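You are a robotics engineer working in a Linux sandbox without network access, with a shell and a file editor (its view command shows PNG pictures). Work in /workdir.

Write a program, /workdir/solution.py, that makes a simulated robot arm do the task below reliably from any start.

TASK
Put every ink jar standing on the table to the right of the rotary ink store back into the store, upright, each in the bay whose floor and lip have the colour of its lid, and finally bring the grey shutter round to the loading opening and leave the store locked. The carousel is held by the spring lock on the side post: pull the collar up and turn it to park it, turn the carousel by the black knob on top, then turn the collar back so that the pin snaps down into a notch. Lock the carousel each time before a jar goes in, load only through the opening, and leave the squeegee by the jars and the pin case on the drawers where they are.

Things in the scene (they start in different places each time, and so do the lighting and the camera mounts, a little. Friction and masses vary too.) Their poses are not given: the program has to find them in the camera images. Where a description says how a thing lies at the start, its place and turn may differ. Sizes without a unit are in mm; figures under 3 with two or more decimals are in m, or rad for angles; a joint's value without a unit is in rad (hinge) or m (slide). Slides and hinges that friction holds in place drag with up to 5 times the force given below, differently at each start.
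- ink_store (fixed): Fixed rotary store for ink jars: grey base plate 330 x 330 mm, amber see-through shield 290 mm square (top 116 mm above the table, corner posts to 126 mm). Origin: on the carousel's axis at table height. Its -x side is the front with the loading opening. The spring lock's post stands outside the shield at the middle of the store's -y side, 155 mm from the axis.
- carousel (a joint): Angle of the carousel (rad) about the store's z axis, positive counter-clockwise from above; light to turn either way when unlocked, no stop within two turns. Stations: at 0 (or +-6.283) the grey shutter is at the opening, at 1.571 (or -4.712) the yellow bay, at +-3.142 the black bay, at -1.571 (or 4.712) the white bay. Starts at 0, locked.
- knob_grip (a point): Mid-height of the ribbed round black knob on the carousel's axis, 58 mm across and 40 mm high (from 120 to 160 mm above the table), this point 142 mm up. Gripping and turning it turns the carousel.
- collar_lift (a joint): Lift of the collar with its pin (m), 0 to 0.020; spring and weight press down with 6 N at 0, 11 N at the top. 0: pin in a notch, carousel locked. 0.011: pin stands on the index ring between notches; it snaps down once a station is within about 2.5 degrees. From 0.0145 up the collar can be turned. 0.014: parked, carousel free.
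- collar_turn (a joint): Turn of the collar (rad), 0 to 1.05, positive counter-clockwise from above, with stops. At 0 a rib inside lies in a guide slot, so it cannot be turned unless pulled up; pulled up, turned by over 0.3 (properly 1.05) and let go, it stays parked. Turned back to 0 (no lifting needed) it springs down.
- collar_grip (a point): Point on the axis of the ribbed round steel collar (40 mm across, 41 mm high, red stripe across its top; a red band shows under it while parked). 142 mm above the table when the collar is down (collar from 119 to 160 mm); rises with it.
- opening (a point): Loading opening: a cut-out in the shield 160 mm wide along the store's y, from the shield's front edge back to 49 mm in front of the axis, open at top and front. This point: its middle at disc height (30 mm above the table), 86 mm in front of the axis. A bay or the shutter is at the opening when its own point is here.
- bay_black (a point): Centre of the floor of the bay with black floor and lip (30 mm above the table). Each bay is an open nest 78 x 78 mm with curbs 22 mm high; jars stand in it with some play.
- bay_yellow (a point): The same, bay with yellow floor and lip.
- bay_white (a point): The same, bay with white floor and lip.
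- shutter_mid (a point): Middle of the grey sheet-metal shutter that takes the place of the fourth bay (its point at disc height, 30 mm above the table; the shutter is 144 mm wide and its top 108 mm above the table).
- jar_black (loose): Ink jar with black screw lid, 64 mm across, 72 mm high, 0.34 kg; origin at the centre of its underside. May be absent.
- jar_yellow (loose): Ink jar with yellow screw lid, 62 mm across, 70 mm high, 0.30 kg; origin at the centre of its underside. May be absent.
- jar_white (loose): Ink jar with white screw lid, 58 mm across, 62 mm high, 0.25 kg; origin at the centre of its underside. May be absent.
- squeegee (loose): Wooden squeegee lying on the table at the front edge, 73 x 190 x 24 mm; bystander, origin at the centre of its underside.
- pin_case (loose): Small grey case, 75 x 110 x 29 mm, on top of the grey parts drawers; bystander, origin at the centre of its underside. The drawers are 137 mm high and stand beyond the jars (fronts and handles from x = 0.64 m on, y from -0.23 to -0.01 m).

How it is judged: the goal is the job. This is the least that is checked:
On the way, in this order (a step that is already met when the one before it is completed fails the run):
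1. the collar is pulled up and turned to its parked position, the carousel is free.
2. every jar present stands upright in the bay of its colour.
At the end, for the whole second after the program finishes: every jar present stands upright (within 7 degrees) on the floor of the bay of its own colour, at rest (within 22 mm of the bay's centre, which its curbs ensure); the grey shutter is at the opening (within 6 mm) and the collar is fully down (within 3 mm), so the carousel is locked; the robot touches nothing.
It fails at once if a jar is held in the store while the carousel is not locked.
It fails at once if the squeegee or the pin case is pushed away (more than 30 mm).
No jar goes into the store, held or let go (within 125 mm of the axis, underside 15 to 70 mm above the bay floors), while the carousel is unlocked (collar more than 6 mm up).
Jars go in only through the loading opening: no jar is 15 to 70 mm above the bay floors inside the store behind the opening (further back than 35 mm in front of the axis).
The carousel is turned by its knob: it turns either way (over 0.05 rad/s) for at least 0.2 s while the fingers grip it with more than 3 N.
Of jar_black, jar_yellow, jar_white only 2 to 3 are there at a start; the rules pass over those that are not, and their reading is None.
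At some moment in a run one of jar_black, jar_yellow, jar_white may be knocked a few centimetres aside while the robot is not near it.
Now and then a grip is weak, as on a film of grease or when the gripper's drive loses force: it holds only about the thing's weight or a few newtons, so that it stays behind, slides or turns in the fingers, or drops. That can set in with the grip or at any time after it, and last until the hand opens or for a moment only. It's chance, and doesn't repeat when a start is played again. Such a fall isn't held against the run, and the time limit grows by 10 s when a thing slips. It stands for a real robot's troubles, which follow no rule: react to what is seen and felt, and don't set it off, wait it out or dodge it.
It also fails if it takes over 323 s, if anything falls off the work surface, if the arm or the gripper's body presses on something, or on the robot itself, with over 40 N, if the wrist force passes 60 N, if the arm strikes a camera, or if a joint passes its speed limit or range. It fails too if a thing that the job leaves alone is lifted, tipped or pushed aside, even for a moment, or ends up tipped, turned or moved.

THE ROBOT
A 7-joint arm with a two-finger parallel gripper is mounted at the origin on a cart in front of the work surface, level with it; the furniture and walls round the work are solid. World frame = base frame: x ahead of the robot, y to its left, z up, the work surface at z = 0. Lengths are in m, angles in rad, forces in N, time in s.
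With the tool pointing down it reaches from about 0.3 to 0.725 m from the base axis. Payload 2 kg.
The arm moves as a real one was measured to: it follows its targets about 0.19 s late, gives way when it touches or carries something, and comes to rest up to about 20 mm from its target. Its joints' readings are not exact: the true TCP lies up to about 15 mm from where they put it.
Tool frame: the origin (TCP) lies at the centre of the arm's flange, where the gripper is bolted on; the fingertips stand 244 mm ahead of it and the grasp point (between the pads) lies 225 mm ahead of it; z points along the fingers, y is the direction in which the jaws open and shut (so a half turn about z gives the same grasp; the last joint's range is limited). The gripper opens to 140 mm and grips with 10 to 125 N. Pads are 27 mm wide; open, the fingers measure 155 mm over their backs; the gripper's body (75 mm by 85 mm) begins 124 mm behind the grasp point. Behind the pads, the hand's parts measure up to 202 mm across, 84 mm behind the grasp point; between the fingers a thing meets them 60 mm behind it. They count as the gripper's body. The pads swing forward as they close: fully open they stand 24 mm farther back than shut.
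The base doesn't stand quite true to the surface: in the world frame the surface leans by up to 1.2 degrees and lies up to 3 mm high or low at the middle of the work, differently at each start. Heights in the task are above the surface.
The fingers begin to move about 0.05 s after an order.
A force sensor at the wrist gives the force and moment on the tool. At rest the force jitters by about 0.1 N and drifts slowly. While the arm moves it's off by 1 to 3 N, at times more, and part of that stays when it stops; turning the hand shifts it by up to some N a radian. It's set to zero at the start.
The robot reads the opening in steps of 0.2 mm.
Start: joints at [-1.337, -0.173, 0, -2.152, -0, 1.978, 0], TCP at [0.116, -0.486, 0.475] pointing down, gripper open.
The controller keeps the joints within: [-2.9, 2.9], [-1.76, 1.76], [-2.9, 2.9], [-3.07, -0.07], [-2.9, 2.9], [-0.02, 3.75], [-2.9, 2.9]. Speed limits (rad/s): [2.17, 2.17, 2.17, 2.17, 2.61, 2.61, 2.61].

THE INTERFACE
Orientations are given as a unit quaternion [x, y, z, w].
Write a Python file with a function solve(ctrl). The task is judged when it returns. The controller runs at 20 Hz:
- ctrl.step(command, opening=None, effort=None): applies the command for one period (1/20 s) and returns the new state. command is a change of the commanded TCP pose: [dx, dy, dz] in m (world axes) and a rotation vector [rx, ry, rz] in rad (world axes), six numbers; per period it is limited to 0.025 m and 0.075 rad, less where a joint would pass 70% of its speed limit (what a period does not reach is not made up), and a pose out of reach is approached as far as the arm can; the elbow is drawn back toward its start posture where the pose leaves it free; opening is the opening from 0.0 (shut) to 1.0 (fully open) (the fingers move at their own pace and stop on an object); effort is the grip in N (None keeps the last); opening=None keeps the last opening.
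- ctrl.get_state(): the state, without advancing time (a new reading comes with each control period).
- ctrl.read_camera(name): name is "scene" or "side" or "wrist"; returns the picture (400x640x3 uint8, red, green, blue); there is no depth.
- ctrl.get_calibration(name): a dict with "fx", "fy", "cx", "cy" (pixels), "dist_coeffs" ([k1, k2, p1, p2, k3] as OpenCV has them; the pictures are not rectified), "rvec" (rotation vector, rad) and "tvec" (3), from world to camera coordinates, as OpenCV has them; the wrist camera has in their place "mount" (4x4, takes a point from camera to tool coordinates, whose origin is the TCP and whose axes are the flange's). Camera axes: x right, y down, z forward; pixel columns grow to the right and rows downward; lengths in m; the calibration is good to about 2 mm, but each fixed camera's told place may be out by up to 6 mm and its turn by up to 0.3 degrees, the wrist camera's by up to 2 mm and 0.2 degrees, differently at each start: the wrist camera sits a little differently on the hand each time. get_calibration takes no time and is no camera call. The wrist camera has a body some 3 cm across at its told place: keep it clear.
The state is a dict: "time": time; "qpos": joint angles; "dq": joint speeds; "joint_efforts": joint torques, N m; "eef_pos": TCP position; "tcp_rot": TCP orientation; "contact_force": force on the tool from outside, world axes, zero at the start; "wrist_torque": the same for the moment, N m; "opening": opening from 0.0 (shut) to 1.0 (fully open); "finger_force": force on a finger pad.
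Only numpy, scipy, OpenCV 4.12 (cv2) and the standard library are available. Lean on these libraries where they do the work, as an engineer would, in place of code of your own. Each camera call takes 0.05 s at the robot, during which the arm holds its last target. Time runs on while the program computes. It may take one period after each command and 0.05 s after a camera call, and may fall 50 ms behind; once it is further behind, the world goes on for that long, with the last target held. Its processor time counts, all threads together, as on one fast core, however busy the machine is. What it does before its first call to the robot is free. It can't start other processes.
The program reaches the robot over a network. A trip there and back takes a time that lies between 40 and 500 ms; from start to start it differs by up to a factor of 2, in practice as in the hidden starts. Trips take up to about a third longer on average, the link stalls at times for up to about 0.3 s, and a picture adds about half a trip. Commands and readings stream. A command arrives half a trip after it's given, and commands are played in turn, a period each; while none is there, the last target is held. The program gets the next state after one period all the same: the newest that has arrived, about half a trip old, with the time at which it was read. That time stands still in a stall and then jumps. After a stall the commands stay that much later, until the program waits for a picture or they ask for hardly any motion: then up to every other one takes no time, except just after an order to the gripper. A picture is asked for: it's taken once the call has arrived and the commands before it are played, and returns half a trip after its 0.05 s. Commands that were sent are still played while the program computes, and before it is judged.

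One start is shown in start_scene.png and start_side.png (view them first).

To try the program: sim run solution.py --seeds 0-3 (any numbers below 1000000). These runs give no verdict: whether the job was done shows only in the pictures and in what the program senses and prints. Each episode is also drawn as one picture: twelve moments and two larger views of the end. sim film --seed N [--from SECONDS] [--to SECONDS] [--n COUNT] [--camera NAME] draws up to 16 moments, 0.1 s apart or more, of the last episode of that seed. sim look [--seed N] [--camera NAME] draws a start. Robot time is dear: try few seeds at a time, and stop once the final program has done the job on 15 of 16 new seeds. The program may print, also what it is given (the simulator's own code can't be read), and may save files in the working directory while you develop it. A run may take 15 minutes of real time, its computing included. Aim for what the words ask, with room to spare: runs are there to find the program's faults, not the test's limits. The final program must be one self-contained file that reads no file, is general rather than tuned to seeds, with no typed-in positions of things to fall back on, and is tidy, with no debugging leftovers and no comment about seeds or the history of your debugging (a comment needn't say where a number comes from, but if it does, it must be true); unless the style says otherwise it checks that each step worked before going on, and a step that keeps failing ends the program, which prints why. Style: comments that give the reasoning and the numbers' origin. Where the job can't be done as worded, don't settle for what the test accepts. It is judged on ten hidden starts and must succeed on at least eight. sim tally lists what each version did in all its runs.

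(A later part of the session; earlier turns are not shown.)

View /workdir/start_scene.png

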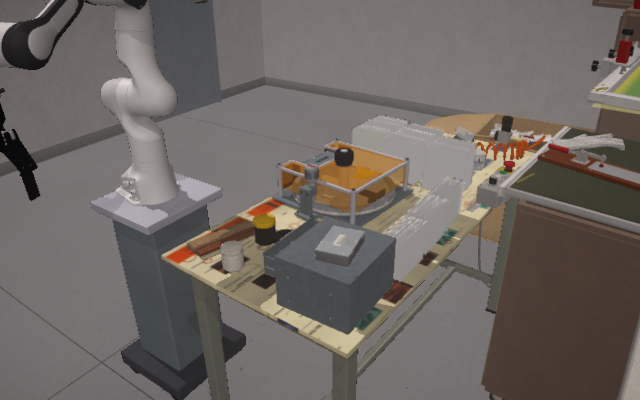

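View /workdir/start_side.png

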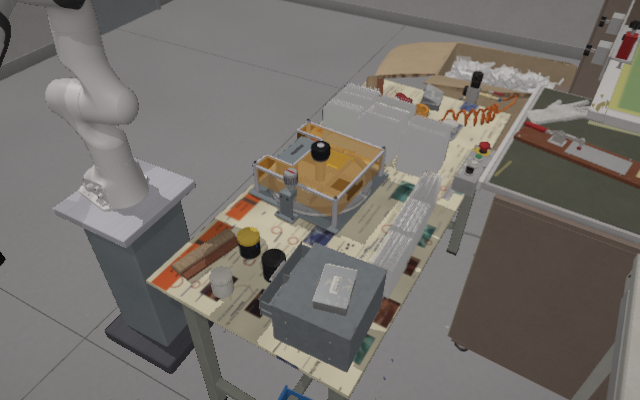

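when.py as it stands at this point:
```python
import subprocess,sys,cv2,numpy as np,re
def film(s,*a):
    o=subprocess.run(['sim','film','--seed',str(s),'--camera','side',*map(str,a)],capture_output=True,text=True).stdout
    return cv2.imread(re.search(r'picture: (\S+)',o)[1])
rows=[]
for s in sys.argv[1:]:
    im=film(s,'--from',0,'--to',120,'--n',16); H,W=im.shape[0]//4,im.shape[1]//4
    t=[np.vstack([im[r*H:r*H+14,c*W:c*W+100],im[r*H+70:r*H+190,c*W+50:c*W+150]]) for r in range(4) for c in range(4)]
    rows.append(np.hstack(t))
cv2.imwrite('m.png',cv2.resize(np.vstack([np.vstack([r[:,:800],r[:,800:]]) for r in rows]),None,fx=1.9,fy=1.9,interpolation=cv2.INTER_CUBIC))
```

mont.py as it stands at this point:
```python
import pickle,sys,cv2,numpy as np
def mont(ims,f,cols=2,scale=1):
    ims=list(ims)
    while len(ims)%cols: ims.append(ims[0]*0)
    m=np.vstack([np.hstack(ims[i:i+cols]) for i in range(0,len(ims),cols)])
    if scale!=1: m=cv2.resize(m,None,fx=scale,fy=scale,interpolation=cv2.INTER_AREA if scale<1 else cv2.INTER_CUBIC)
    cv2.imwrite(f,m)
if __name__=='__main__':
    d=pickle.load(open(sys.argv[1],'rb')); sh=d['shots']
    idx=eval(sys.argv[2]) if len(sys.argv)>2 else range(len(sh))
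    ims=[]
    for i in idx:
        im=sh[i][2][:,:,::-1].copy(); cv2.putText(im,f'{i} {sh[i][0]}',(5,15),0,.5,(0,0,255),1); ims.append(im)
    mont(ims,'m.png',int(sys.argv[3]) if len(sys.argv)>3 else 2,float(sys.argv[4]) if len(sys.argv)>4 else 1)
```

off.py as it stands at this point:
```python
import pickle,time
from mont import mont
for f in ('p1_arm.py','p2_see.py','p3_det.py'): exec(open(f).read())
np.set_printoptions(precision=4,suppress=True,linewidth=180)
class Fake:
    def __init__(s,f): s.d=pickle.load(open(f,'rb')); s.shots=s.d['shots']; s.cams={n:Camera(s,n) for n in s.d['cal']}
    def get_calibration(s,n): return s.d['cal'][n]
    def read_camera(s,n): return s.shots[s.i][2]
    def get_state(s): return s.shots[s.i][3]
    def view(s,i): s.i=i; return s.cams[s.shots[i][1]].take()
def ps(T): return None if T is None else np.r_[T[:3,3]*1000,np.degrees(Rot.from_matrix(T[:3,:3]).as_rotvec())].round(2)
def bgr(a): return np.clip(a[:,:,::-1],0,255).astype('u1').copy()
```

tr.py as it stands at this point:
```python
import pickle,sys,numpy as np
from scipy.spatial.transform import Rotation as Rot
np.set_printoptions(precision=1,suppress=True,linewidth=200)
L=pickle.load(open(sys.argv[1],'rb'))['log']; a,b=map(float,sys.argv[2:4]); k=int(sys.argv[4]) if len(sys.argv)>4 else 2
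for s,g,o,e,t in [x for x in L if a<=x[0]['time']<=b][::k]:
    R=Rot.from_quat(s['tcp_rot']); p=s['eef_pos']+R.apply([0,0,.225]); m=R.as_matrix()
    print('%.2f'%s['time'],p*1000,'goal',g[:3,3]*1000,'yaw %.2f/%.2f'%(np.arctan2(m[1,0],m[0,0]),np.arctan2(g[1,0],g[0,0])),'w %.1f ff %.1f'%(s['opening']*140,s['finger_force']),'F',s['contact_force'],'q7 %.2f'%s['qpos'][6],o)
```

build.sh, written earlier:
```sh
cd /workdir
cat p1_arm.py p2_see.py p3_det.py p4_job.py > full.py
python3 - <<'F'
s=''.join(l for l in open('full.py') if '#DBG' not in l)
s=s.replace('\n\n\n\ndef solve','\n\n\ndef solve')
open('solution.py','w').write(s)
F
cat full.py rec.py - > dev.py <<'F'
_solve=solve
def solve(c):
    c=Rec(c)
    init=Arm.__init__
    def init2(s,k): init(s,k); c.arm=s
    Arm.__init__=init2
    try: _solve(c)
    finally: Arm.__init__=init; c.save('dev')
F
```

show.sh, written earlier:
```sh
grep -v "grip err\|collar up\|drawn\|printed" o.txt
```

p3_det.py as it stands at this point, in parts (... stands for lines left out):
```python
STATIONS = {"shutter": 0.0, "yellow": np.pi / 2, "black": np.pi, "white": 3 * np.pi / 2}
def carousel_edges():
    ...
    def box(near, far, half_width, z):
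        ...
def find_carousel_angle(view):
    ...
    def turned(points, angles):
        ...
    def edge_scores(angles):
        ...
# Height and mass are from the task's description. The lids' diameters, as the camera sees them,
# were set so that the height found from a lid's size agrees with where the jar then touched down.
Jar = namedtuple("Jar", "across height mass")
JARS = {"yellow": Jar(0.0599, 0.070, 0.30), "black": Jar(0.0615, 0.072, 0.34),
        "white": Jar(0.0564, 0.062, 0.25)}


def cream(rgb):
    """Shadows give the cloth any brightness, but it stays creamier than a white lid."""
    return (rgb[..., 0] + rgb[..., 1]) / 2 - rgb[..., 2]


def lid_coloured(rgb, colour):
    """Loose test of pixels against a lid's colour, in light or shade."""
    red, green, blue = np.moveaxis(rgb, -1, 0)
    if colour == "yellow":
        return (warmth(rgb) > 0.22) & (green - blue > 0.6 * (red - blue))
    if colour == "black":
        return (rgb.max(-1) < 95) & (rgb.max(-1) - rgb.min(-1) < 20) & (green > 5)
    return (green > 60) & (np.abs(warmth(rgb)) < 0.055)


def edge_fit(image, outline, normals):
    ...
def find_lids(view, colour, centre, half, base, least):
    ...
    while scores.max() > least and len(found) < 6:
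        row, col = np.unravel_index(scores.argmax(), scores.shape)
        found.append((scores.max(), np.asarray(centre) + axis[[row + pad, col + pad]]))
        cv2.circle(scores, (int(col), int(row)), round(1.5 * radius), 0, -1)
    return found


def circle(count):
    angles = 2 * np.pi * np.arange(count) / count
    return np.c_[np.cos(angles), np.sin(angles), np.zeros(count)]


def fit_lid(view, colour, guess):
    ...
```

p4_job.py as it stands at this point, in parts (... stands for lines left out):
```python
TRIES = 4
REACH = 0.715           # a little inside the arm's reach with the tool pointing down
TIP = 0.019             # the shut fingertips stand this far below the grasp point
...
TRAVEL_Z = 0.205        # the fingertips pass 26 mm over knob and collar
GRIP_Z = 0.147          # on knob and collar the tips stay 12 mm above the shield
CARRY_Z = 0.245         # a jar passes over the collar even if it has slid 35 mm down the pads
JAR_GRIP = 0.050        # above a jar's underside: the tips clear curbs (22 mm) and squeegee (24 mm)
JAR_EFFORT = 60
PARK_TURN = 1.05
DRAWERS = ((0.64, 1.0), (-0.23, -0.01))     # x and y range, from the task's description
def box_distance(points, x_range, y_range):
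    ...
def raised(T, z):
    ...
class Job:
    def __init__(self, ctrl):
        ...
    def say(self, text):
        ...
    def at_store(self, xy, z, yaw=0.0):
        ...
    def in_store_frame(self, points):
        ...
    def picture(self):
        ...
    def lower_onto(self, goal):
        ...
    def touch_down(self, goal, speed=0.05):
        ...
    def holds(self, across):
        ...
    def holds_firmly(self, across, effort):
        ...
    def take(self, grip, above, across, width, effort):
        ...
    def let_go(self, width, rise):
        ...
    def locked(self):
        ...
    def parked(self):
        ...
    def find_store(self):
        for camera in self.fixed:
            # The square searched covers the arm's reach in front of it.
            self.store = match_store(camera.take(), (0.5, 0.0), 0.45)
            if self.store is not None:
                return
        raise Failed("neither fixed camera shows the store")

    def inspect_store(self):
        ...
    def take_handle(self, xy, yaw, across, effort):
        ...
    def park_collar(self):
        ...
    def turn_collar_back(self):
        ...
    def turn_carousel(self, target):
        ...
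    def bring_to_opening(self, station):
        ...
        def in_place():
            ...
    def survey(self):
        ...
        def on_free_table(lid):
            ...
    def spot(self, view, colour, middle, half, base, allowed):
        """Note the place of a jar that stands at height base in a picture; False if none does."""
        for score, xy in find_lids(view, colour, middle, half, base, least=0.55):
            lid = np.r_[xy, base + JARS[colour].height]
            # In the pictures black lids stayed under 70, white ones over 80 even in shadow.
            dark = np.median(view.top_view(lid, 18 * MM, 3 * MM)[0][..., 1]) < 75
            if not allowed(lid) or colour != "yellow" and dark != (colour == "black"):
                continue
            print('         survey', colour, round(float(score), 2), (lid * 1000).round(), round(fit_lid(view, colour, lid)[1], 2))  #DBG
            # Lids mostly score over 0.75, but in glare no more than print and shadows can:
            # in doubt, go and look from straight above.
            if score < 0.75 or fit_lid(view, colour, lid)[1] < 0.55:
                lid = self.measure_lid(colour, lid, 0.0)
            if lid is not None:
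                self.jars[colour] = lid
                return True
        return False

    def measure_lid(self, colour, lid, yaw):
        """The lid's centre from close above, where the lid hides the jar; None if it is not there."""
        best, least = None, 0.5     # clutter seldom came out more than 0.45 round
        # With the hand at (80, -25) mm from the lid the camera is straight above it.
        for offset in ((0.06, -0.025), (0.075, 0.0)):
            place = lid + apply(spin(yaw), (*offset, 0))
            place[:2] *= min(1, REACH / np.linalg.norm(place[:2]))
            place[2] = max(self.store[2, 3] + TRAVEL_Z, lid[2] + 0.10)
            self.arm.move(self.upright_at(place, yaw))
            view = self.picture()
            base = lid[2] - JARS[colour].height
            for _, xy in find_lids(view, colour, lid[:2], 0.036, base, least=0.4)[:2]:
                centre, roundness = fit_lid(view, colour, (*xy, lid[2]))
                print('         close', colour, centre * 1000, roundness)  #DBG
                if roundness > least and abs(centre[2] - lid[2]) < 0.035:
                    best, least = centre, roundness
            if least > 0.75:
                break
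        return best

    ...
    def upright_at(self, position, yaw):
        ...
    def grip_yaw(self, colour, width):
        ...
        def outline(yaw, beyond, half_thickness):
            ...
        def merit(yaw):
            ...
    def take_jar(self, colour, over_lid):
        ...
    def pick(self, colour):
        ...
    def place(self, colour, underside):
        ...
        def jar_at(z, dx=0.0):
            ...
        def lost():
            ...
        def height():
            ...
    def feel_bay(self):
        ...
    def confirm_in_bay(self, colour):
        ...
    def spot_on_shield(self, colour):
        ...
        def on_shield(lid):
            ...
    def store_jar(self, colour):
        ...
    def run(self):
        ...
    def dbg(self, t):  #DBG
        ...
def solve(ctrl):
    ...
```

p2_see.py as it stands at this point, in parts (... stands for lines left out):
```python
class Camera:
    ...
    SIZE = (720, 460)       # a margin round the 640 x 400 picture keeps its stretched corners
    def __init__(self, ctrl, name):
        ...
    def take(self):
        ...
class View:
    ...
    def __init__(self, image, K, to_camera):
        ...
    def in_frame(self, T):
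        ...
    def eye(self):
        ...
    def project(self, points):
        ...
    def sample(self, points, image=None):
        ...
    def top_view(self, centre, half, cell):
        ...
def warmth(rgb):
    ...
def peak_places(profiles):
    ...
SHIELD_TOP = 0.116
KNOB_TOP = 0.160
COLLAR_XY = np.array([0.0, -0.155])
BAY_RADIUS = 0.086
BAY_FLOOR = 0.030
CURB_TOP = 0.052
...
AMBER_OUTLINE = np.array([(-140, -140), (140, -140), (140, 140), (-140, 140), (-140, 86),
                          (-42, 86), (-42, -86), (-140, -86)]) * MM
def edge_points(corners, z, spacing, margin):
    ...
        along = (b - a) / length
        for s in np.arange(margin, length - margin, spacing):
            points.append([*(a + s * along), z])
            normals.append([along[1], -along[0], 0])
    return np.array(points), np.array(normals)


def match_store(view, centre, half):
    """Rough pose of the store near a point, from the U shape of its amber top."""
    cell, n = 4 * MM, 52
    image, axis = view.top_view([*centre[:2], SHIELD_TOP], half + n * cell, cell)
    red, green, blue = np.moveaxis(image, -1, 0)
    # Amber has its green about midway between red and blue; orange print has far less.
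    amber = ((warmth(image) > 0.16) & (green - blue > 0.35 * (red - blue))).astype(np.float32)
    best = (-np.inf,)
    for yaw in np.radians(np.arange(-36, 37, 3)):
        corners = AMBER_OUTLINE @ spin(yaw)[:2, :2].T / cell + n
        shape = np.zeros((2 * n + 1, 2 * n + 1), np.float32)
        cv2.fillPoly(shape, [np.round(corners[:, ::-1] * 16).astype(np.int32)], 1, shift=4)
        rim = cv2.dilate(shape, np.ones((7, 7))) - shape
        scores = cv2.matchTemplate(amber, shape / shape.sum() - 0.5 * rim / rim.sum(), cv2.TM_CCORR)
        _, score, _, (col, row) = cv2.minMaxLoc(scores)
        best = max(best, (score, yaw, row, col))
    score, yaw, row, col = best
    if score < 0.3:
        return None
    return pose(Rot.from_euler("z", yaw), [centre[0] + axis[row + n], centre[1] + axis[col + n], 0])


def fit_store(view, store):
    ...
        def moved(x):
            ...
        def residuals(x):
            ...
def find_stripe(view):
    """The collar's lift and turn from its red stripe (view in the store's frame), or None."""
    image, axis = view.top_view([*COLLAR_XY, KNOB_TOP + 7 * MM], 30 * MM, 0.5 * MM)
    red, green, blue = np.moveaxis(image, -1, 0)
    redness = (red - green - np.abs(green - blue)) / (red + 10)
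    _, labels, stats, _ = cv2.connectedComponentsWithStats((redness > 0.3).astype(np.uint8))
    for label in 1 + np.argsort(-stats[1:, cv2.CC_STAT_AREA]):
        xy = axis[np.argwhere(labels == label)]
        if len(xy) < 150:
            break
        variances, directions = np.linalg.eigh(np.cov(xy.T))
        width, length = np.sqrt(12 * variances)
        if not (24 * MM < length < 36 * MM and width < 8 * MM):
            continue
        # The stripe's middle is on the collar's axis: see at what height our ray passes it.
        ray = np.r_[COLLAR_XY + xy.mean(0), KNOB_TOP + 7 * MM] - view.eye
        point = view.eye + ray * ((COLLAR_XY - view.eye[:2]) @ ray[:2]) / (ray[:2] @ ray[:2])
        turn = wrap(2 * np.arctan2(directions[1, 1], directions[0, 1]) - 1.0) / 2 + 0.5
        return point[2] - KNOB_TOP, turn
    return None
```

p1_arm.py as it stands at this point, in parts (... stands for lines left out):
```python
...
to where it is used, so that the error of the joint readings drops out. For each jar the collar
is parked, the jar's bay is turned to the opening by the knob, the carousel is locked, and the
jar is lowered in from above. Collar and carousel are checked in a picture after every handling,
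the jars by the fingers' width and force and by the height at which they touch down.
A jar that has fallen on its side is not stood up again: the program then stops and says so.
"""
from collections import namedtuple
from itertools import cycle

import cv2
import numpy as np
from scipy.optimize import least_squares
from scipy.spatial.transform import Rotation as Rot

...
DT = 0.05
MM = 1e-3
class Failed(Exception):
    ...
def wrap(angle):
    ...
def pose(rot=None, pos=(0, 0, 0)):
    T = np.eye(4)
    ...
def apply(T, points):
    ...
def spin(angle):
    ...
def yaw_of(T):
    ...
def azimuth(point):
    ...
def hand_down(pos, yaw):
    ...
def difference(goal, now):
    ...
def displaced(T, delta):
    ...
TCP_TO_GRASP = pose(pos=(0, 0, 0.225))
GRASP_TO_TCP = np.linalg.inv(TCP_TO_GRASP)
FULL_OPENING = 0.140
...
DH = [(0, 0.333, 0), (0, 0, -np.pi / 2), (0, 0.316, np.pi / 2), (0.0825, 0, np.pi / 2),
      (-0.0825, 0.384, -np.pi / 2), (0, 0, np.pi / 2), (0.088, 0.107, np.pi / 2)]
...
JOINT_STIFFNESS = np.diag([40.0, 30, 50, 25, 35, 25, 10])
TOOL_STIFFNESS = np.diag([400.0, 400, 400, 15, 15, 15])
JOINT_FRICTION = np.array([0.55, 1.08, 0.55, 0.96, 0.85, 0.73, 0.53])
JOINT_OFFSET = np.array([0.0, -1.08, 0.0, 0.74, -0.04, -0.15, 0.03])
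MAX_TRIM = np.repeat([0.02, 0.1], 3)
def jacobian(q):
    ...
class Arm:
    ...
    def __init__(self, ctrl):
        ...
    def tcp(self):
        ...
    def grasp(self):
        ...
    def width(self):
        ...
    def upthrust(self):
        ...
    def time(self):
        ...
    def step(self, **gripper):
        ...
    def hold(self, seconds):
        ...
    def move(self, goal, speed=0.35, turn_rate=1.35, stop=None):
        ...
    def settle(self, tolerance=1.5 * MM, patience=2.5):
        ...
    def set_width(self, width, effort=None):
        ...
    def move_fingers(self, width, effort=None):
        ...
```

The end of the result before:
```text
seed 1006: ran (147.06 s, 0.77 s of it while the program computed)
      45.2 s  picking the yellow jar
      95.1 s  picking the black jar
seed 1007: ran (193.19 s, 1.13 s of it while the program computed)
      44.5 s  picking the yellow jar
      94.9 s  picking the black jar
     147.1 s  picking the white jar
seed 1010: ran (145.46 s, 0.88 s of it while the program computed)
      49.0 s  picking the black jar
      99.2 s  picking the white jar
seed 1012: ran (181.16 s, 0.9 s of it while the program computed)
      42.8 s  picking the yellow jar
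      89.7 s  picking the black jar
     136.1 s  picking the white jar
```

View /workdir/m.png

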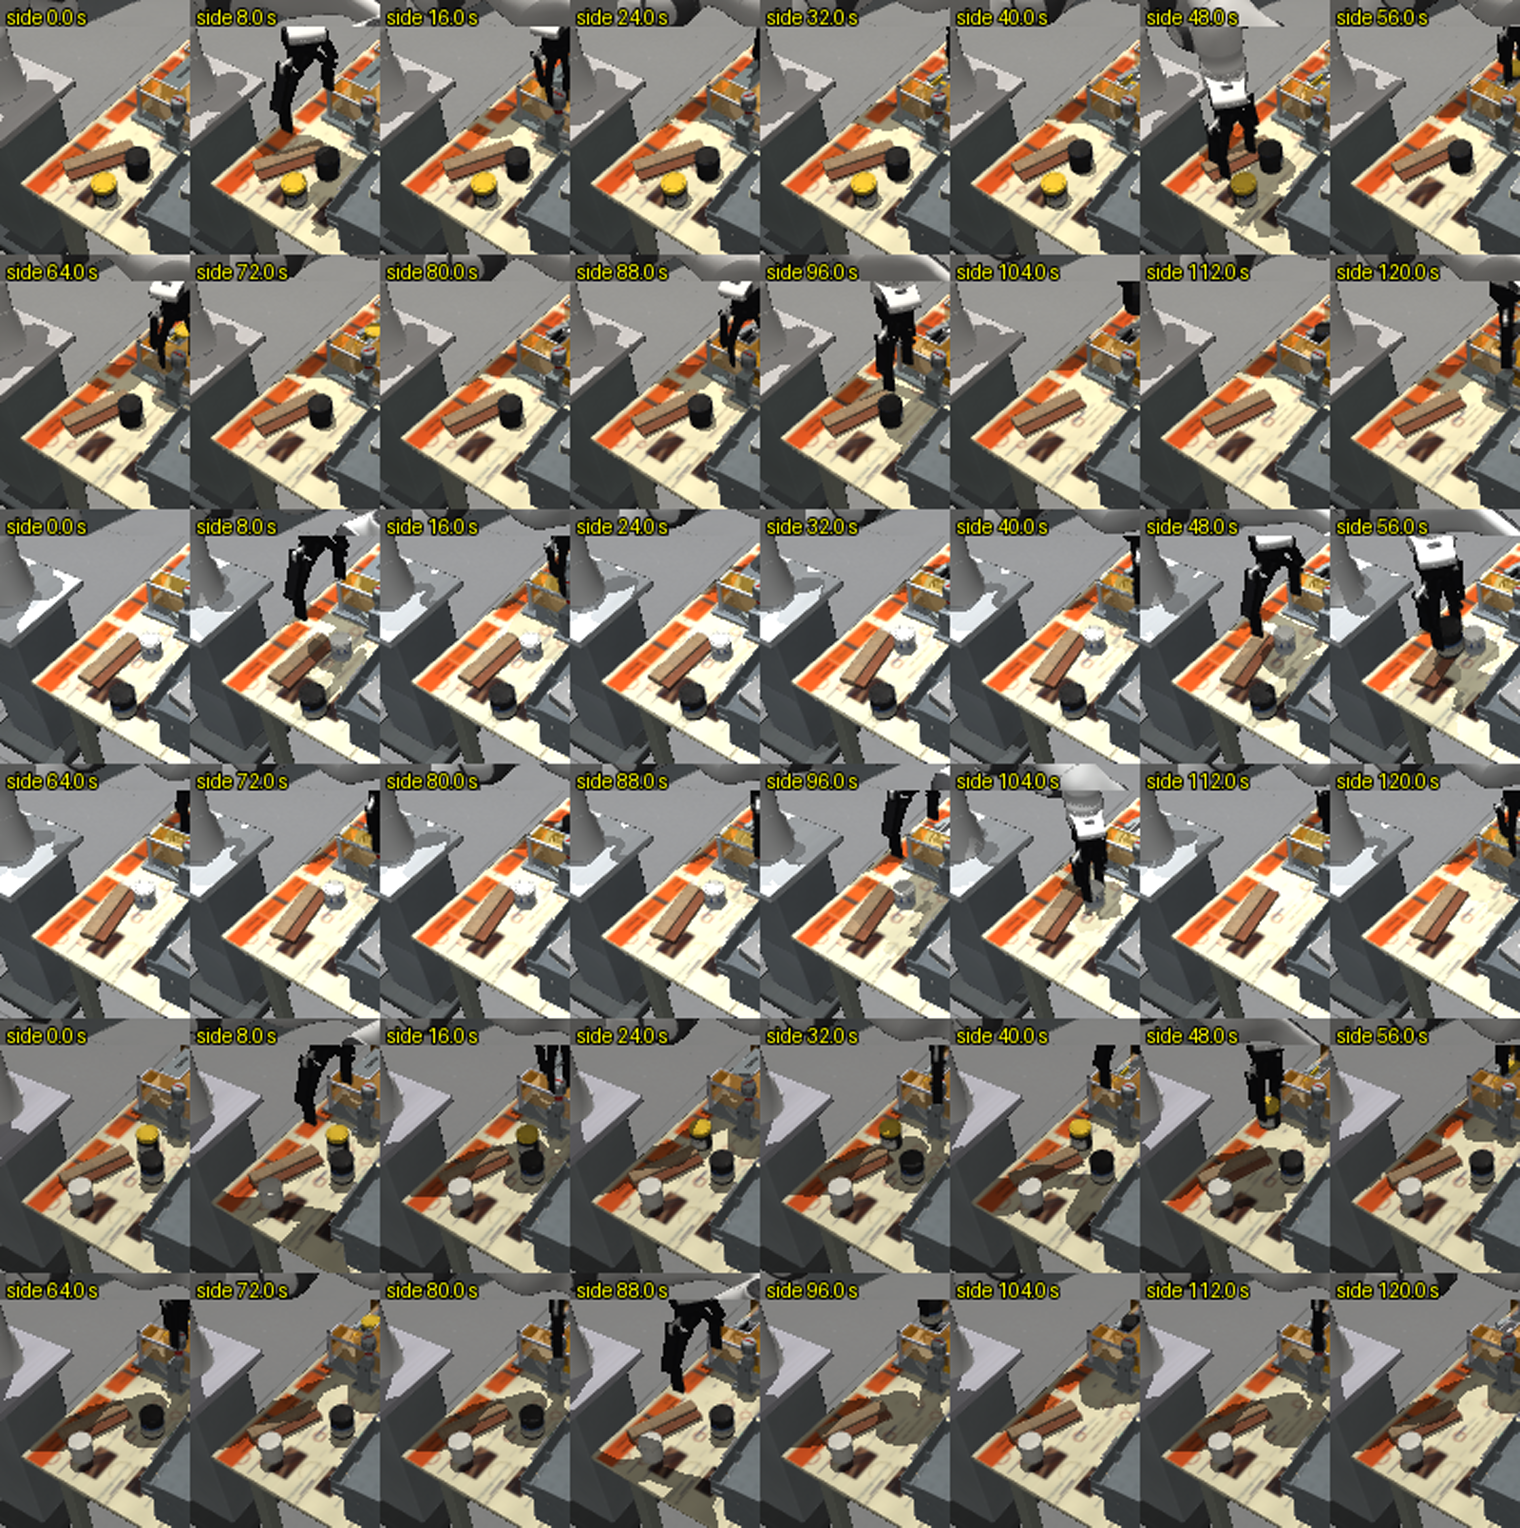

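```bash
cd /workdir; python3 when.py 1007 1015; cp m.png m2.png; cat dev.py - > e7.py <<'E'
def run(s):
    s.find_store(); s.inspect_store()
    for _ in range(3): s.survey()
Job.run=run
E
sim run e7.py --seeds 1015; f=$(ls -t d/dev*|head -1); cp $f d/miss.pkl; python3 mont.py $f "range(2,len(sh))" 3
```

View /workdir/m2.png

View /workdir/m.png

```text
seed 1015: ran (11.79 s, 0.44 s of it while the program computed)
  peaks (forces smoothed over 0.04 s; joint_speed as a share of its limit): {'wrist_N': 1.4, 'joint_speed': 0.31}
  printed:
       4.8 s  collar up -0 mm and turned -0.00, carousel at 0.6 degrees
             survey yellow 0.96 [ 496. -167.   84.] 0.97
             survey white 0.83 [456. -47.  76.] 0.68
             survey yellow 0.97 [ 496. -167.   84.] 0.99
             survey white 0.89 [456. -47.  76.] 0.6
             survey yellow 0.95 [ 496. -169.   84.] 0.97
             survey white 0.89 [456. -47.  76.] 0.9
    saved d/dev_f819.pkl
seed 1015 drawn, picture: /workdir/pics/film_50_1015.png
1 run
```

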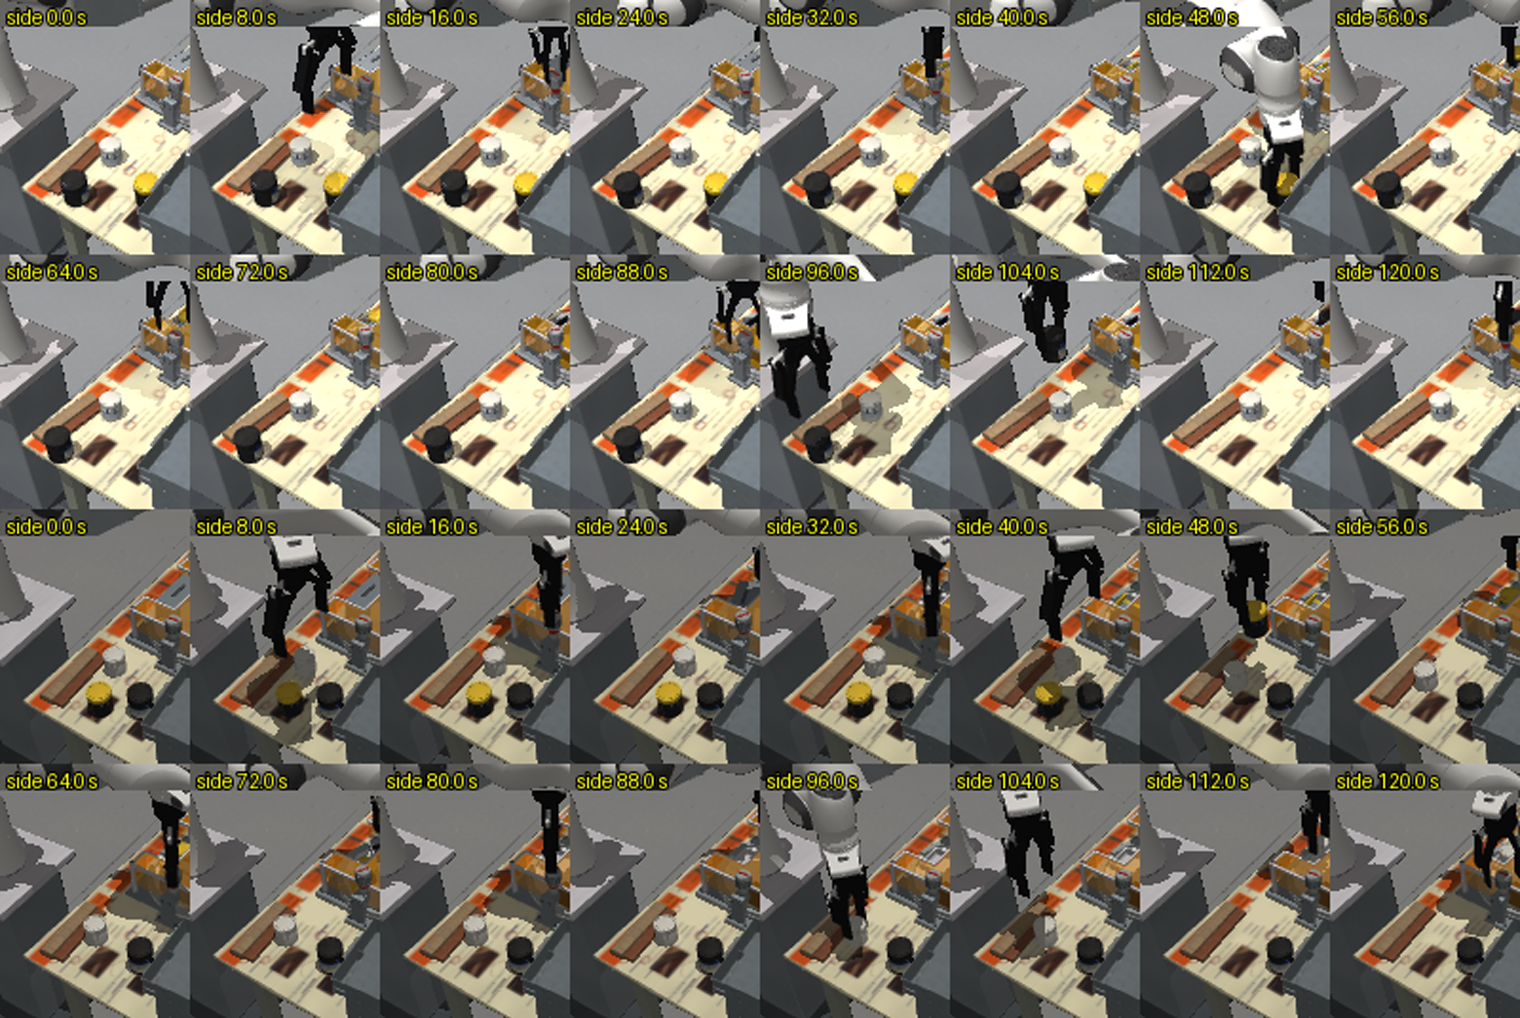

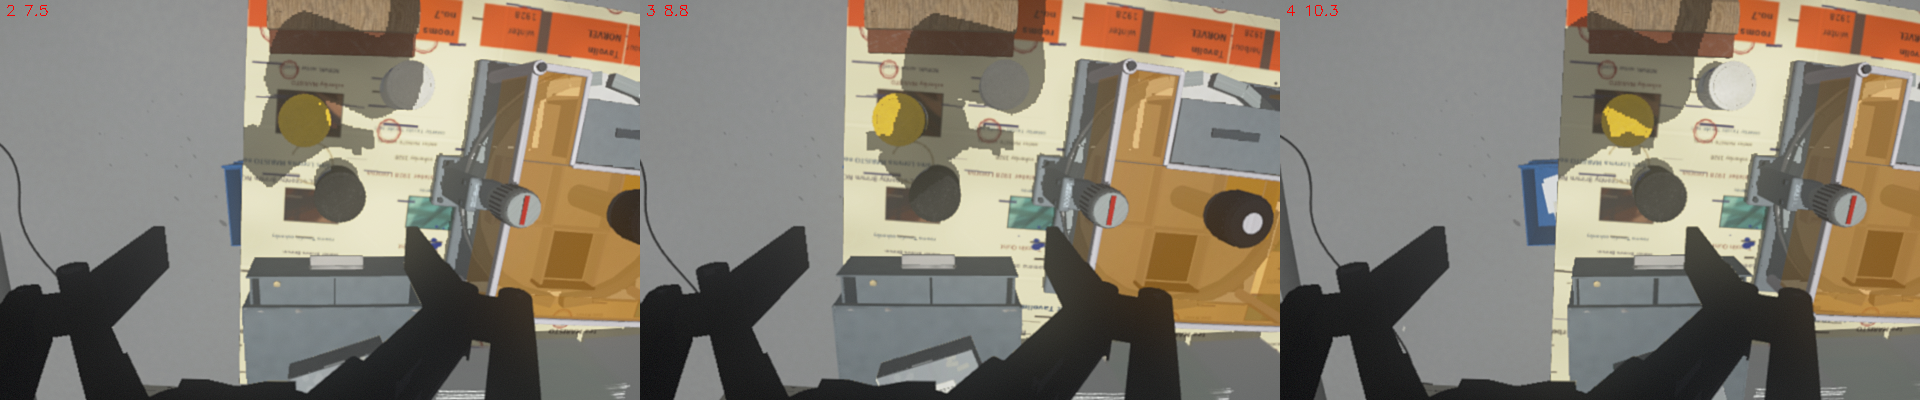

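```bash
cd /workdir; python3 - <<'E'
s=open('p3_det.py').read()
s=s.replace('''"""Loose test of pixels against a lid's colour, in light or shade."""''','''"""Loose test of pixels against a lid's colour, in light or shade and through a smudged lens."""''')
s=s.replace("(warmth(rgb) > 0.22) &","(warmth(rgb) > 0.15) &").replace("(rgb.max(-1) < 95) & (rgb.max(-1) - rgb.min(-1) < 20)","(green < BRIGHT) & (rgb.max(-1) - rgb.min(-1) < 35)").replace("(green > 60) & (np.abs(warmth(rgb)) < 0.055)","(green > DARK) & (np.abs(warmth(rgb)) < 0.07)")
s=s.replace('''

def cream(rgb):''','''
# Black lids were seen as bright as 80 through a smudge, white ones as dark as 81 in shadow.
# Between these limits, which leave room on both sides, brightness says nothing.
DARK, BRIGHT = 55, 135


def cream(rgb):''',1)
s=s.replace('''def circle(count):''','''def could_be_either(view, colour, lid):
    """Is this lid of a grey that a black as well as a white one can have?"""
    return colour != "yellow" and DARK < np.median(view.top_view(lid, 18 * MM, 3 * MM)[0][..., 1]) < BRIGHT


def circle(count):''')
open('p3_det.py','w').write(s)
s=open('p4_job.py').read()
a=s.index("            # In the pictures black lids stayed"); b=s.index("            print('         survey'")
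s=s[:a]+"            if not allowed(lid):\n                continue\n"+s[b:]
s=s.replace("if score < 0.75 or fit_lid(view, colour, lid)[1] < 0.55:","if score < 0.75 or fit_lid(view, colour, lid)[1] < 0.55 or could_be_either(view, colour, lid):")
s=s.replace("""                if roundness > least and abs(centre[2] - lid[2]) < 0.035:
""","""                # The black lid is wider and higher than the white one: taken for the other, either
                # comes out about 37 mm off in height. The right one was -13 to +6 mm off.
                low, high = (-24, 17) if could_be_either(view, colour, centre) else (-35, 35)
                if roundness > least and low * MM < centre[2] - lid[2] < high * MM:
""")
open('p4_job.py','w').write(s)
s=open('p2_see.py').read()
a=s.index("    _, labels, stats"); 
s=s[:a]+'''    # Shadow and a smudged lens pale the stripe: lower the bar until a bar of its size appears.
    for least in (0.3, 0.2, 0.12, 0.06):
        _, labels, stats, _ = cv2.connectedComponentsWithStats((redness > least).astype(np.uint8))
        for label in 1 + np.flatnonzero(stats[1:, cv2.CC_STAT_AREA] > 300):
            xy = axis[np.argwhere(labels == label)]
            variances, directions = np.linalg.eigh(np.cov(xy.T))
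            width, length = np.sqrt(12 * variances)
            if not (25 * MM < length < 36 * MM and width < 8 * MM):
                continue
            # The stripe's middle is on the collar's axis: see at what height our ray passes it.
            ray = np.r_[COLLAR_XY + xy.mean(0), KNOB_TOP + 7 * MM] - view.eye
            point = view.eye + ray * ((COLLAR_XY - view.eye[:2]) @ ray[:2]) / (ray[:2] @ ray[:2])
            turn = wrap(2 * np.arctan2(directions[1, 1], directions[0, 1]) - 1.0) / 2 + 0.5
            return point[2] - KNOB_TOP, turn
    return None
'''
s=s.replace("lower the bar until a bar of its size appears","lower the limit until a bar of its size appears")
open('p2_see.py','w').write(s)
E
cat > stress.py <<'E'
import glob,collections
from off import *
exec(open('p4_job.py').read())
rng=np.random.default_rng(0)
def spoil(v,a,g):
    im=v.image; m=(im.sum(-1)>0).astype('f4'); bl=cv2.GaussianBlur(cv2.resize(im,None,fx=.125,fy=.125,interpolation=cv2.INTER_AREA),(0,0),6)/np.maximum(cv2.GaussianBlur(cv2.resize(m,None,fx=.125,fy=.125,interpolation=cv2.INTER_AREA),(0,0),6),.05)[...,None]
    bl=cv2.resize(bl,im.shape[1::-1]); return View((np.clip(((1-a)*im+a*bl)*g,0,255)*m[...,None]).astype('f4'),v.K,v.to_camera)
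C=collections.Counter()
for f in sorted(glob.glob('d/dev*')+glob.glob('old/dev*')):
  F=Fake(f); S=match_store(F.view(0),(.5,0),.45)
  G=[pose(Rot.from_quat(s[3]['tcp_rot']),s[3]['eef_pos'])@TCP_TO_GRASP for s in F.shots]
  K=[i for i,g in enumerate(G) if i and np.linalg.norm(g[:2,3]-S[:2,3])<.06 and g[2,3]>.25]; v=F.view(K[0]); S=fit_store(v,match_store(v,S[:3,3],.08))
  def cond(): return rng.choice([.15,.3]),rng.uniform(.8,1.15)*(1+rng.uniform(-.04,.04,3))
  a,g=cond(); T=match_store(spoil(F.view(0),a,g),(.5,0),.45); C['side']+=1
  if T is None or np.linalg.norm(T[:2,3]-S[:2,3])>.06: print(f,'side',a,g,ps(T))
  for i in K:
    v=F.view(i); T0=fit_store(v,S); r0=find_stripe(v.in_frame(T0)); a0=find_carousel_angle(v.in_frame(T0)); a,g=cond(); u=spoil(v,a,g); C['store']+=1
    M=match_store(u,S[:3,3],.08); T=None if M is None else fit_store(u,M)
    if T is None: print(f,i,'nofit',M is None,a,g); continue
    r=find_stripe(u.in_frame(T)); an=find_carousel_angle(u.in_frame(T))
    if r0 is None or r is None or abs(r[0]-r0[0])>.0015 or abs(wrap(an-a0))>.012 or np.linalg.norm(T[:3,3]-T0[:3,3])>.002: print(f,i,'store',a,g,r0,r,np.degrees([a0,an]),ps(T)-ps(T0))
  def cands(v,c):
    o=[]
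    for sc,xy in find_lids(v,c,(.5,S[1,3]-.38),.28,S[2,3],.55):
        lid=np.r_[xy,S[2,3]+JARS[c].height]
        if box_distance(lid-[.02,0,0],*DRAWERS)>0 and box_distance(apply(np.linalg.inv(S),lid),(-.17,.17),(-.17,.17))>0:
            rd=fit_lid(v,c,lid)[1]; o.append((round(float(sc),2),round(float(rd),2),'sure' if sc>=.75 and rd>=.55 and not could_be_either(v,c,lid) else 'look',(xy*1000).round()))
    return o
  for i in [i for i,g in enumerate(G) if i and g[2,3]>.29 and g[1,3]<.05][:5]:
    v=F.view(i); a,g=cond(); u=spoil(v,a,g); true={c:[x for x in cands(v,c) if x[0]>.66 and x[1]>.45][:1] for c in JARS}
    for c in JARS:
      o=cands(u,c); t=true[c]; hit=[x for x in o if t and np.linalg.norm(x[3]-t[0][3])<20]
      if t: C['lid']+=1; C['look']+=bool(hit and hit[0][2]=='look')
      if t and not hit: print(f,i,c,'MISS',a,g,t,o)
      for x in o:
        if not any(x is h for h in hit):
          C['extra']+=1
          if x[2]=='sure': print(f,i,c,'FALSE',x)
    if 'f819' in f: print('1015',i,{c:cands(v,c) for c in JARS})
  # close looks: height offsets for right and wrong identity
  for i,g in enumerate(G):
    if i and .19<g[2,3]<.23 and g[1,3]<.06 and F.shots[i][3]['opening']>.9:
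      v=F.view(i); a,gn=cond(); u=spoil(v,a,gn); e=v.eye[:2]+g[:2,0]*.02
      r={}
      for c in ('black','white'):
        for sc,xy in find_lids(u,c,e,.036,S[2,3],.4)[:1]:
          p,rd=fit_lid(u,c,(*xy,S[2,3]+JARS[c].height)); dz=(p[2]-S[2,3]-JARS[c].height)*1000
          lo,hi=(-24,17) if could_be_either(u,c,p) else (-35,35)
          r[c]=(round(dz),round(float(rd),2),bool(rd>.5 and lo<dz<hi))
      if r: C['close']+=1; print('   close',f[-8:-4],i,a,r) if sum(x[2] for x in r.values())!=1 or len(r)>1 else 0
print(C)
E
python3 stress.py
```

```text
d/dev_35a5.pkl side 0.3 [0.8616 0.8598 0.9168] None
   close 35fd 16 0.3 {'black': (5, 0.94, True), 'white': (43, 0.94, False)}
   close ee48 16 0.3 {'black': (-40, 0.94, False), 'white': (2, 0.94, True)}
1015 2 {'yellow': [(0.96, 0.97, 'sure', array([ 496., -167.]))], 'black': [(0.83, 0.65, 'look', array([ 586., -125.])), (0.64, 0.35, 'look', array([456., -53.]))], 'white': [(0.83, 0.68, 'look', array([456., -47.]))]}
1015 3 {'yellow': [(0.97, 0.99, 'sure', array([ 496., -167.]))], 'black': [(0.77, 0.6, 'look', array([ 584., -127.])), (0.6, 0.61, 'look', array([460., -45.]))], 'white': [(0.89, 0.6, 'look', array([456., -47.]))]}
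1015 4 {'yellow': [(0.95, 0.97, 'sure', array([ 496., -169.]))], 'black': [(0.85, 0.68, 'look', array([ 586., -127.]))], 'white': [(0.89, 0.9, 'sure', array([456., -47.])), (0.55, 0.74, 'look', array([ 590., -123.]))]}
   close f948 23 0.3 {'black': (3, 0.97, True), 'white': (41, 0.94, False)}
   close 2fd4 17 0.3 {'black': (-2, 0.99, True), 'white': (36, 0.99, False)}
   close 2fd4 26 0.3 {'black': (-42, 0.83, False), 'white': (0, 0.89, True)}
   close 35fd 16 0.3 {'black': (5, 0.93, True), 'white': (43, 0.94, False)}
   close 4931 16 0.3 {'black': (-5, 0.99, True), 'white': (34, 0.0, False)}
   close 5762 25 0.3 {'black': (7, 0.39, False), 'white': (-1, 0.9, True)}
   close 7a97 25 0.3 {'black': (7, 0.32, False), 'white': (-7, 0.99, True)}
   close 938e 17 0.3 {'black': (-5, 0.99, True), 'white': (33, 0.97, False)}
   close eda4 16 0.3 {'black': (-1, 0.96, True), 'white': (38, 0.94, False)}
old/dev_ee48.pkl side 0.3 [1.0219 1.0555 1.08  ] None
Counter({'store': 241, 'lid': 131, 'look': 47, 'extra': 35, 'close': 30, 'side': 17})
```

```bash
cd /workdir; python3 - <<'E'
s=open('p2_see.py').read()
s=s.replace("def match_store(view, centre, half):","def match_store(view, centre, half, least_warmth=0.16):")
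s=s.replace("amber = ((warmth(image) > 0.16) & (green - blue > 0.35 * (red - blue))).astype(np.float32)","amber = np.float32((warmth(image) > least_warmth) & (green - blue > 0.35 * (red - blue)))")
open('p2_see.py','w').write(s)
s=open('p4_job.py').read()
s=s.replace("""        for camera in self.fixed:
            # The square searched covers the arm's reach in front of it.
            self.store = match_store(camera.take(), (0.5, 0.0), 0.45)
""","""        views = [camera.take() for camera in self.fixed]
        # Haze pales the amber, hence the second limit; the square covers the arm's reach ahead.
        for least_warmth, view in product((0.16, 0.11), views):
            self.store = match_store(view, (0.5, 0.0), 0.45, least_warmth)
""")
open('p4_job.py','w').write(s)
s=open('p1_arm.py').read().replace("import cycle","import cycle, product")
open('p1_arm.py','w').write(s)
E
mkdir -p old3; mv d/dev* old3; sh build.sh; sim run dev.py --seeds 1009,1015 > o.txt; sh show.sh | grep -v "down err"; python3 -c "
import pickle,numpy as np,glob
for f in glob.glob('d/dev*'):
  L=pickle.load(open(f,'rb'))['log']; F=np.array([np.linalg.norm(x[0]['contact_force']) for x in L]); print(f)
  for i in np.argsort(-F)[:5]: s=L[i][0]; print('  %.2f'%s['time'],s['contact_force'].round(1),'w %.1f ff %.0f'%(s['opening']*140,s['finger_force']),(L[i][1][:3,3]*1000).round())"
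```

```text
seed 1009: ran (138.19 s, 0.93 s of it while the program computed)
  peaks (forces smoothed over 0.04 s; joint_speed as a share of its limit): {'wrist_N': 32.64, 'joint_speed': 0.51}
             survey yellow 0.95 [ 630. -146.   83.] 0.76
             survey white 0.9 [ 564. -196.   75.] 0.93
             survey yellow 0.96 [ 630. -148.   83.] 0.82
             survey white 0.9 [ 562. -196.   75.] 0.93
             close yellow [ 632.847 -145.705   74.677] 0.7638888888888888
      41.8 s  picking the yellow jar
             jar bottom [-85.366   0.099  31.558]
      60.6 s  the yellow jar stands in its bay
             survey white 0.88 [ 562. -200.   75.] 0.83
             close white [ 563.688 -198.245   69.732] 0.9583333333333334
      95.6 s  picking the white jar
             jar bottom [-85.968  -0.656  32.62 ]
     110.8 s  the white jar stands in its bay
     136.5 s  2 jars stored, shutter at the opening, store locked
    saved d/dev_7892.pkl
seed 1015: ran (190.61 s, 1.03 s of it while the program computed)
  peaks (forces smoothed over 0.04 s; joint_speed as a share of its limit): {'wrist_N': 17.4, 'joint_speed': 0.5}
             survey yellow 0.97 [ 496. -167.   84.] 0.97
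             survey black 0.82 [ 586. -125.   86.] 0.71
             close black [ 587.046 -123.632   84.622] 0.8611111111111112
             survey white 0.82 [456. -47.  76.] 0.71
             close white [455.316 -42.018  69.414] 0.7777777777777778
             survey yellow 0.96 [ 496. -166.   84.] 1.0
             survey black 0.75 [ 586. -124.   86.] 0.57
             close black [ 586.982 -123.682   85.203] 0.9305555555555556
             survey white 0.88 [ 442. -106.   76.] 0.81
             close white [ 440.122 -107.474   70.375] 0.7916666666666666
             close yellow [ 497.048 -166.375   80.272] 0.9444444444444444
      47.1 s  picking the yellow jar
             jar bottom [-86.254  -0.848  33.601]
      62.2 s  the yellow jar stands in its bay
             survey black 0.85 [ 584. -130.   86.] 0.67
             close black [ 586.954 -124.173   84.094] 0.8472222222222222
             survey white 0.79 [ 442. -112.   76.] 0.65
             close white [ 440.027 -108.007   69.919] 0.8472222222222222
             close black [ 587.112 -123.655   84.555] 0.8333333333333334
      98.1 s  picking the black jar
             jar bottom [-86.708  -2.523  32.705]
     112.8 s  the black jar stands in its bay
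             survey white 0.87 [ 442. -110.   76.] 0.69
             close white [ 440.543 -105.782   70.162] 0.7777777777777778
             close white [ 440.022 -107.747   70.672] 0.7916666666666666
     146.4 s  picking the white jar
             jar bottom [-86.312  -1.808  33.21 ]
     161.0 s  the white jar stands in its bay
     188.9 s  3 jars stored, shutter at the opening, store locked
    saved d/dev_f819.pkl
2 run
d/dev_7892.pkl
  49.10 [ -0.    0.8 -32.5] w 57.5 ff 73 [ 628. -143.  209.]
  49.05 [ -0.1   0.4 -28.4] w 57.5 ff 73 [ 629. -143.  198.]
  49.00 [ -1.4   0.7 -27.3] w 57.5 ff 73 [ 629. -143.  187.]
  49.15 [ -7.6   2.3 -15.6] w 57.5 ff 75 [ 628. -143.  219.]
  74.58 [-12.3  -0.1  11.6] w 59.5 ff 7 [572. 269. 160.]
d/dev_f819.pkl
  120.28 [-7.   0.3 28.8] w 37.6 ff 45 [574.  58. 175.]
  109.83 [-7.6 -0.3 24. ] w 59.5 ff 66 [503. 222.  83.]
  26.02 [-1.9 -0.7 12. ] w 59.3 ff 6 [589. 212. 161.]
  67.60 [ -0.5   0.  -11.3] w 37.6 ff 40 [574.  58. 180.]
  17.43 [ -1.3  -0.7 -11.1] w 37.6 ff 40 [574.  59. 179.]
```

```bash
cd /workdir; python3 tr.py d/dev_7892.pkl 48.3 49.4 1 | cut -c1-150; python3 -c "
from off import *
F=Fake('d/dev_7892.pkl'); k=[i for i,s in enumerate(F.shots) if 41<s[3]['time']<43][0]; v=F.view(k); out=[]
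for z in (.075,.11):
  im=bgr(v.top_view((.63,-.13,z),.1,.0004)[0])
  for x in (.62,.64,.66): r=int(250+(x-.63)/.0004); cv2.line(im,(0,r),(60,r),(0,0,255)); cv2.putText(im,str(x),(62,r),0,.45,(0,0,255))
  out.append(im)
mont(out,'m.png')"
```

View /workdir/m.png

```text
48.30 [ 632.1 -157.3   54.2] goal [ 633.5 -146.1   55.6] yaw -0.01/0.00 w 57.9 ff 62.2 F [-0.2  1.  -1.3] q7 -0.22 None
48.35 [ 631.9 -158.    54.2] goal [ 633.4 -146.1   58.4] yaw -0.01/0.00 w 57.9 ff 62.2 F [ 0.3  0.8 -1.6] q7 -0.22 None
48.40 [ 631.9 -157.9   54.2] goal [ 633.2 -146.    62.8] yaw -0.01/0.00 w 57.9 ff 62.2 F [ 0.5  1.1 -1.7] q7 -0.22 None
48.45 [ 632.1 -157.4   54.2] goal [ 633.  -145.8   68.7] yaw -0.01/0.00 w 57.9 ff 62.2 F [ 0.3  1.2 -1.7] q7 -0.22 None
48.50 [ 632.4 -157.    54.4] goal [ 632.8 -145.7   75.9] yaw -0.01/0.00 w 57.9 ff 62.1 F [-0.3  1.1 -3.5] q7 -0.22 None
48.55 [ 632.6 -156.8   54.5] goal [ 632.5 -145.5   84.2] yaw -0.01/0.00 w 57.9 ff 62.1 F [-0.8  1.  -4.2] q7 -0.22 None
48.60 [ 632.6 -156.8   54.7] goal [ 632.2 -145.3   93.6] yaw -0.01/0.00 w 57.9 ff 62.1 F [-0.7  1.4 -6.1] q7 -0.22 None
48.65 [ 632.2 -156.7   55.2] goal [ 631.9 -145.1  103.9] yaw -0.01/0.00 w 57.9 ff 62.0 F [-1.   1.4 -7.5] q7 -0.22 None
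48.70 [ 630.9 -156.4   56.2] goal [ 631.5 -144.8  114.8] yaw -0.01/0.00 w 57.9 ff 62.0 F [-2.1  1.4 -9.6] q7 -0.22 None
48.75 [ 628.8 -155.9   57.8] goal [ 631.2 -144.6  126.3] yaw -0.01/0.00 w 57.9 ff 62.0 F [ -2.7   1.7 -11.7] q7 -0.22 None
48.80 [ 627.4 -155.7   61.2] goal [ 630.8 -144.3  138.2] yaw -0.01/0.00 w 57.9 ff 62.0 F [-3.9  2.1 -6.6] q7 -0.22 None
48.85 [ 627.  -155.9   68.5] goal [ 630.4 -144.1  150.4] yaw -0.01/0.00 w 57.9 ff 62.0 F [-3.7  1.3 -6. ] q7 -0.22 None
48.90 [ 629.1 -156.2   79.2] goal [ 630.  -143.8  162.6] yaw -0.01/0.00 w 57.9 ff 62.0 F [-0.7  1.3 -4.6] q7 -0.22 None
48.95 [ 632.6 -156.7   92.7] goal [ 629.6 -143.5  174.7] yaw -0.01/0.00 w 57.9 ff 62.5 F [  2.    1.1 -10.6] q7 -0.22 None
49.00 [ 628.2 -155.9   98.4] goal [ 629.2 -143.3  186.6] yaw -0.01/0.00 w 57.5 ff 72.7 F [ -1.4   0.7 -27.3] q7 -0.22 None
49.05 [ 623.3 -155.    99.3] goal [ 628.8 -143.   198.1] yaw -0.01/0.00 w 57.5 ff 72.9 F [ -0.1   0.4 -28.4] q7 -0.22 None
49.10 [ 619.6 -154.2  100.4] goal [ 628.5 -142.8  209.1] yaw -0.01/0.00 w 57.5 ff 72.6 F [ -0.    0.8 -32.5] q7 -0.22 None
49.15 [ 616.3 -153.4  102.1] goal [ 628.1 -142.6  219.3] yaw -0.01/0.00 w 57.5 ff 74.8 F [ -7.6   2.3 -15.6] q7 -0.22 None
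49.20 [ 617.1 -153.6  111.5] goal [ 627.8 -142.4  228.7] yaw -0.01/0.00 w 57.5 ff 74.8 F [-6.6  0.7 -9.3] q7 -0.22 None
49.25 [ 619.3 -154.   129.4] goal [ 627.5 -142.2  237.1] yaw -0.01/0.00 w 57.5 ff 74.9 F [-5.3  1.8 -6. ] q7 -0.22 None
49.30 [ 621.9 -154.5  152. ] goal [ 627.3 -142.   244.3] yaw -0.01/0.00 w 57.5 ff 74.9 F [-4.2  0.6 -4. ] q7 -0.22 None
49.35 [ 624.  -154.9  175.9] goal [ 627.1 -141.9  250.2] yaw -0.01/0.00 w 57.5 ff 75.0 F [-0.7  1.5 -3.4] q7 -0.22 None
49.40 [ 628.  -155.3  199.4] goal [ 627.  -141.8  254.6] yaw -0.01/0.00 w 57.5 ff 75.0 F [2.1 0.3 0.2] q7 -0.22 None
```

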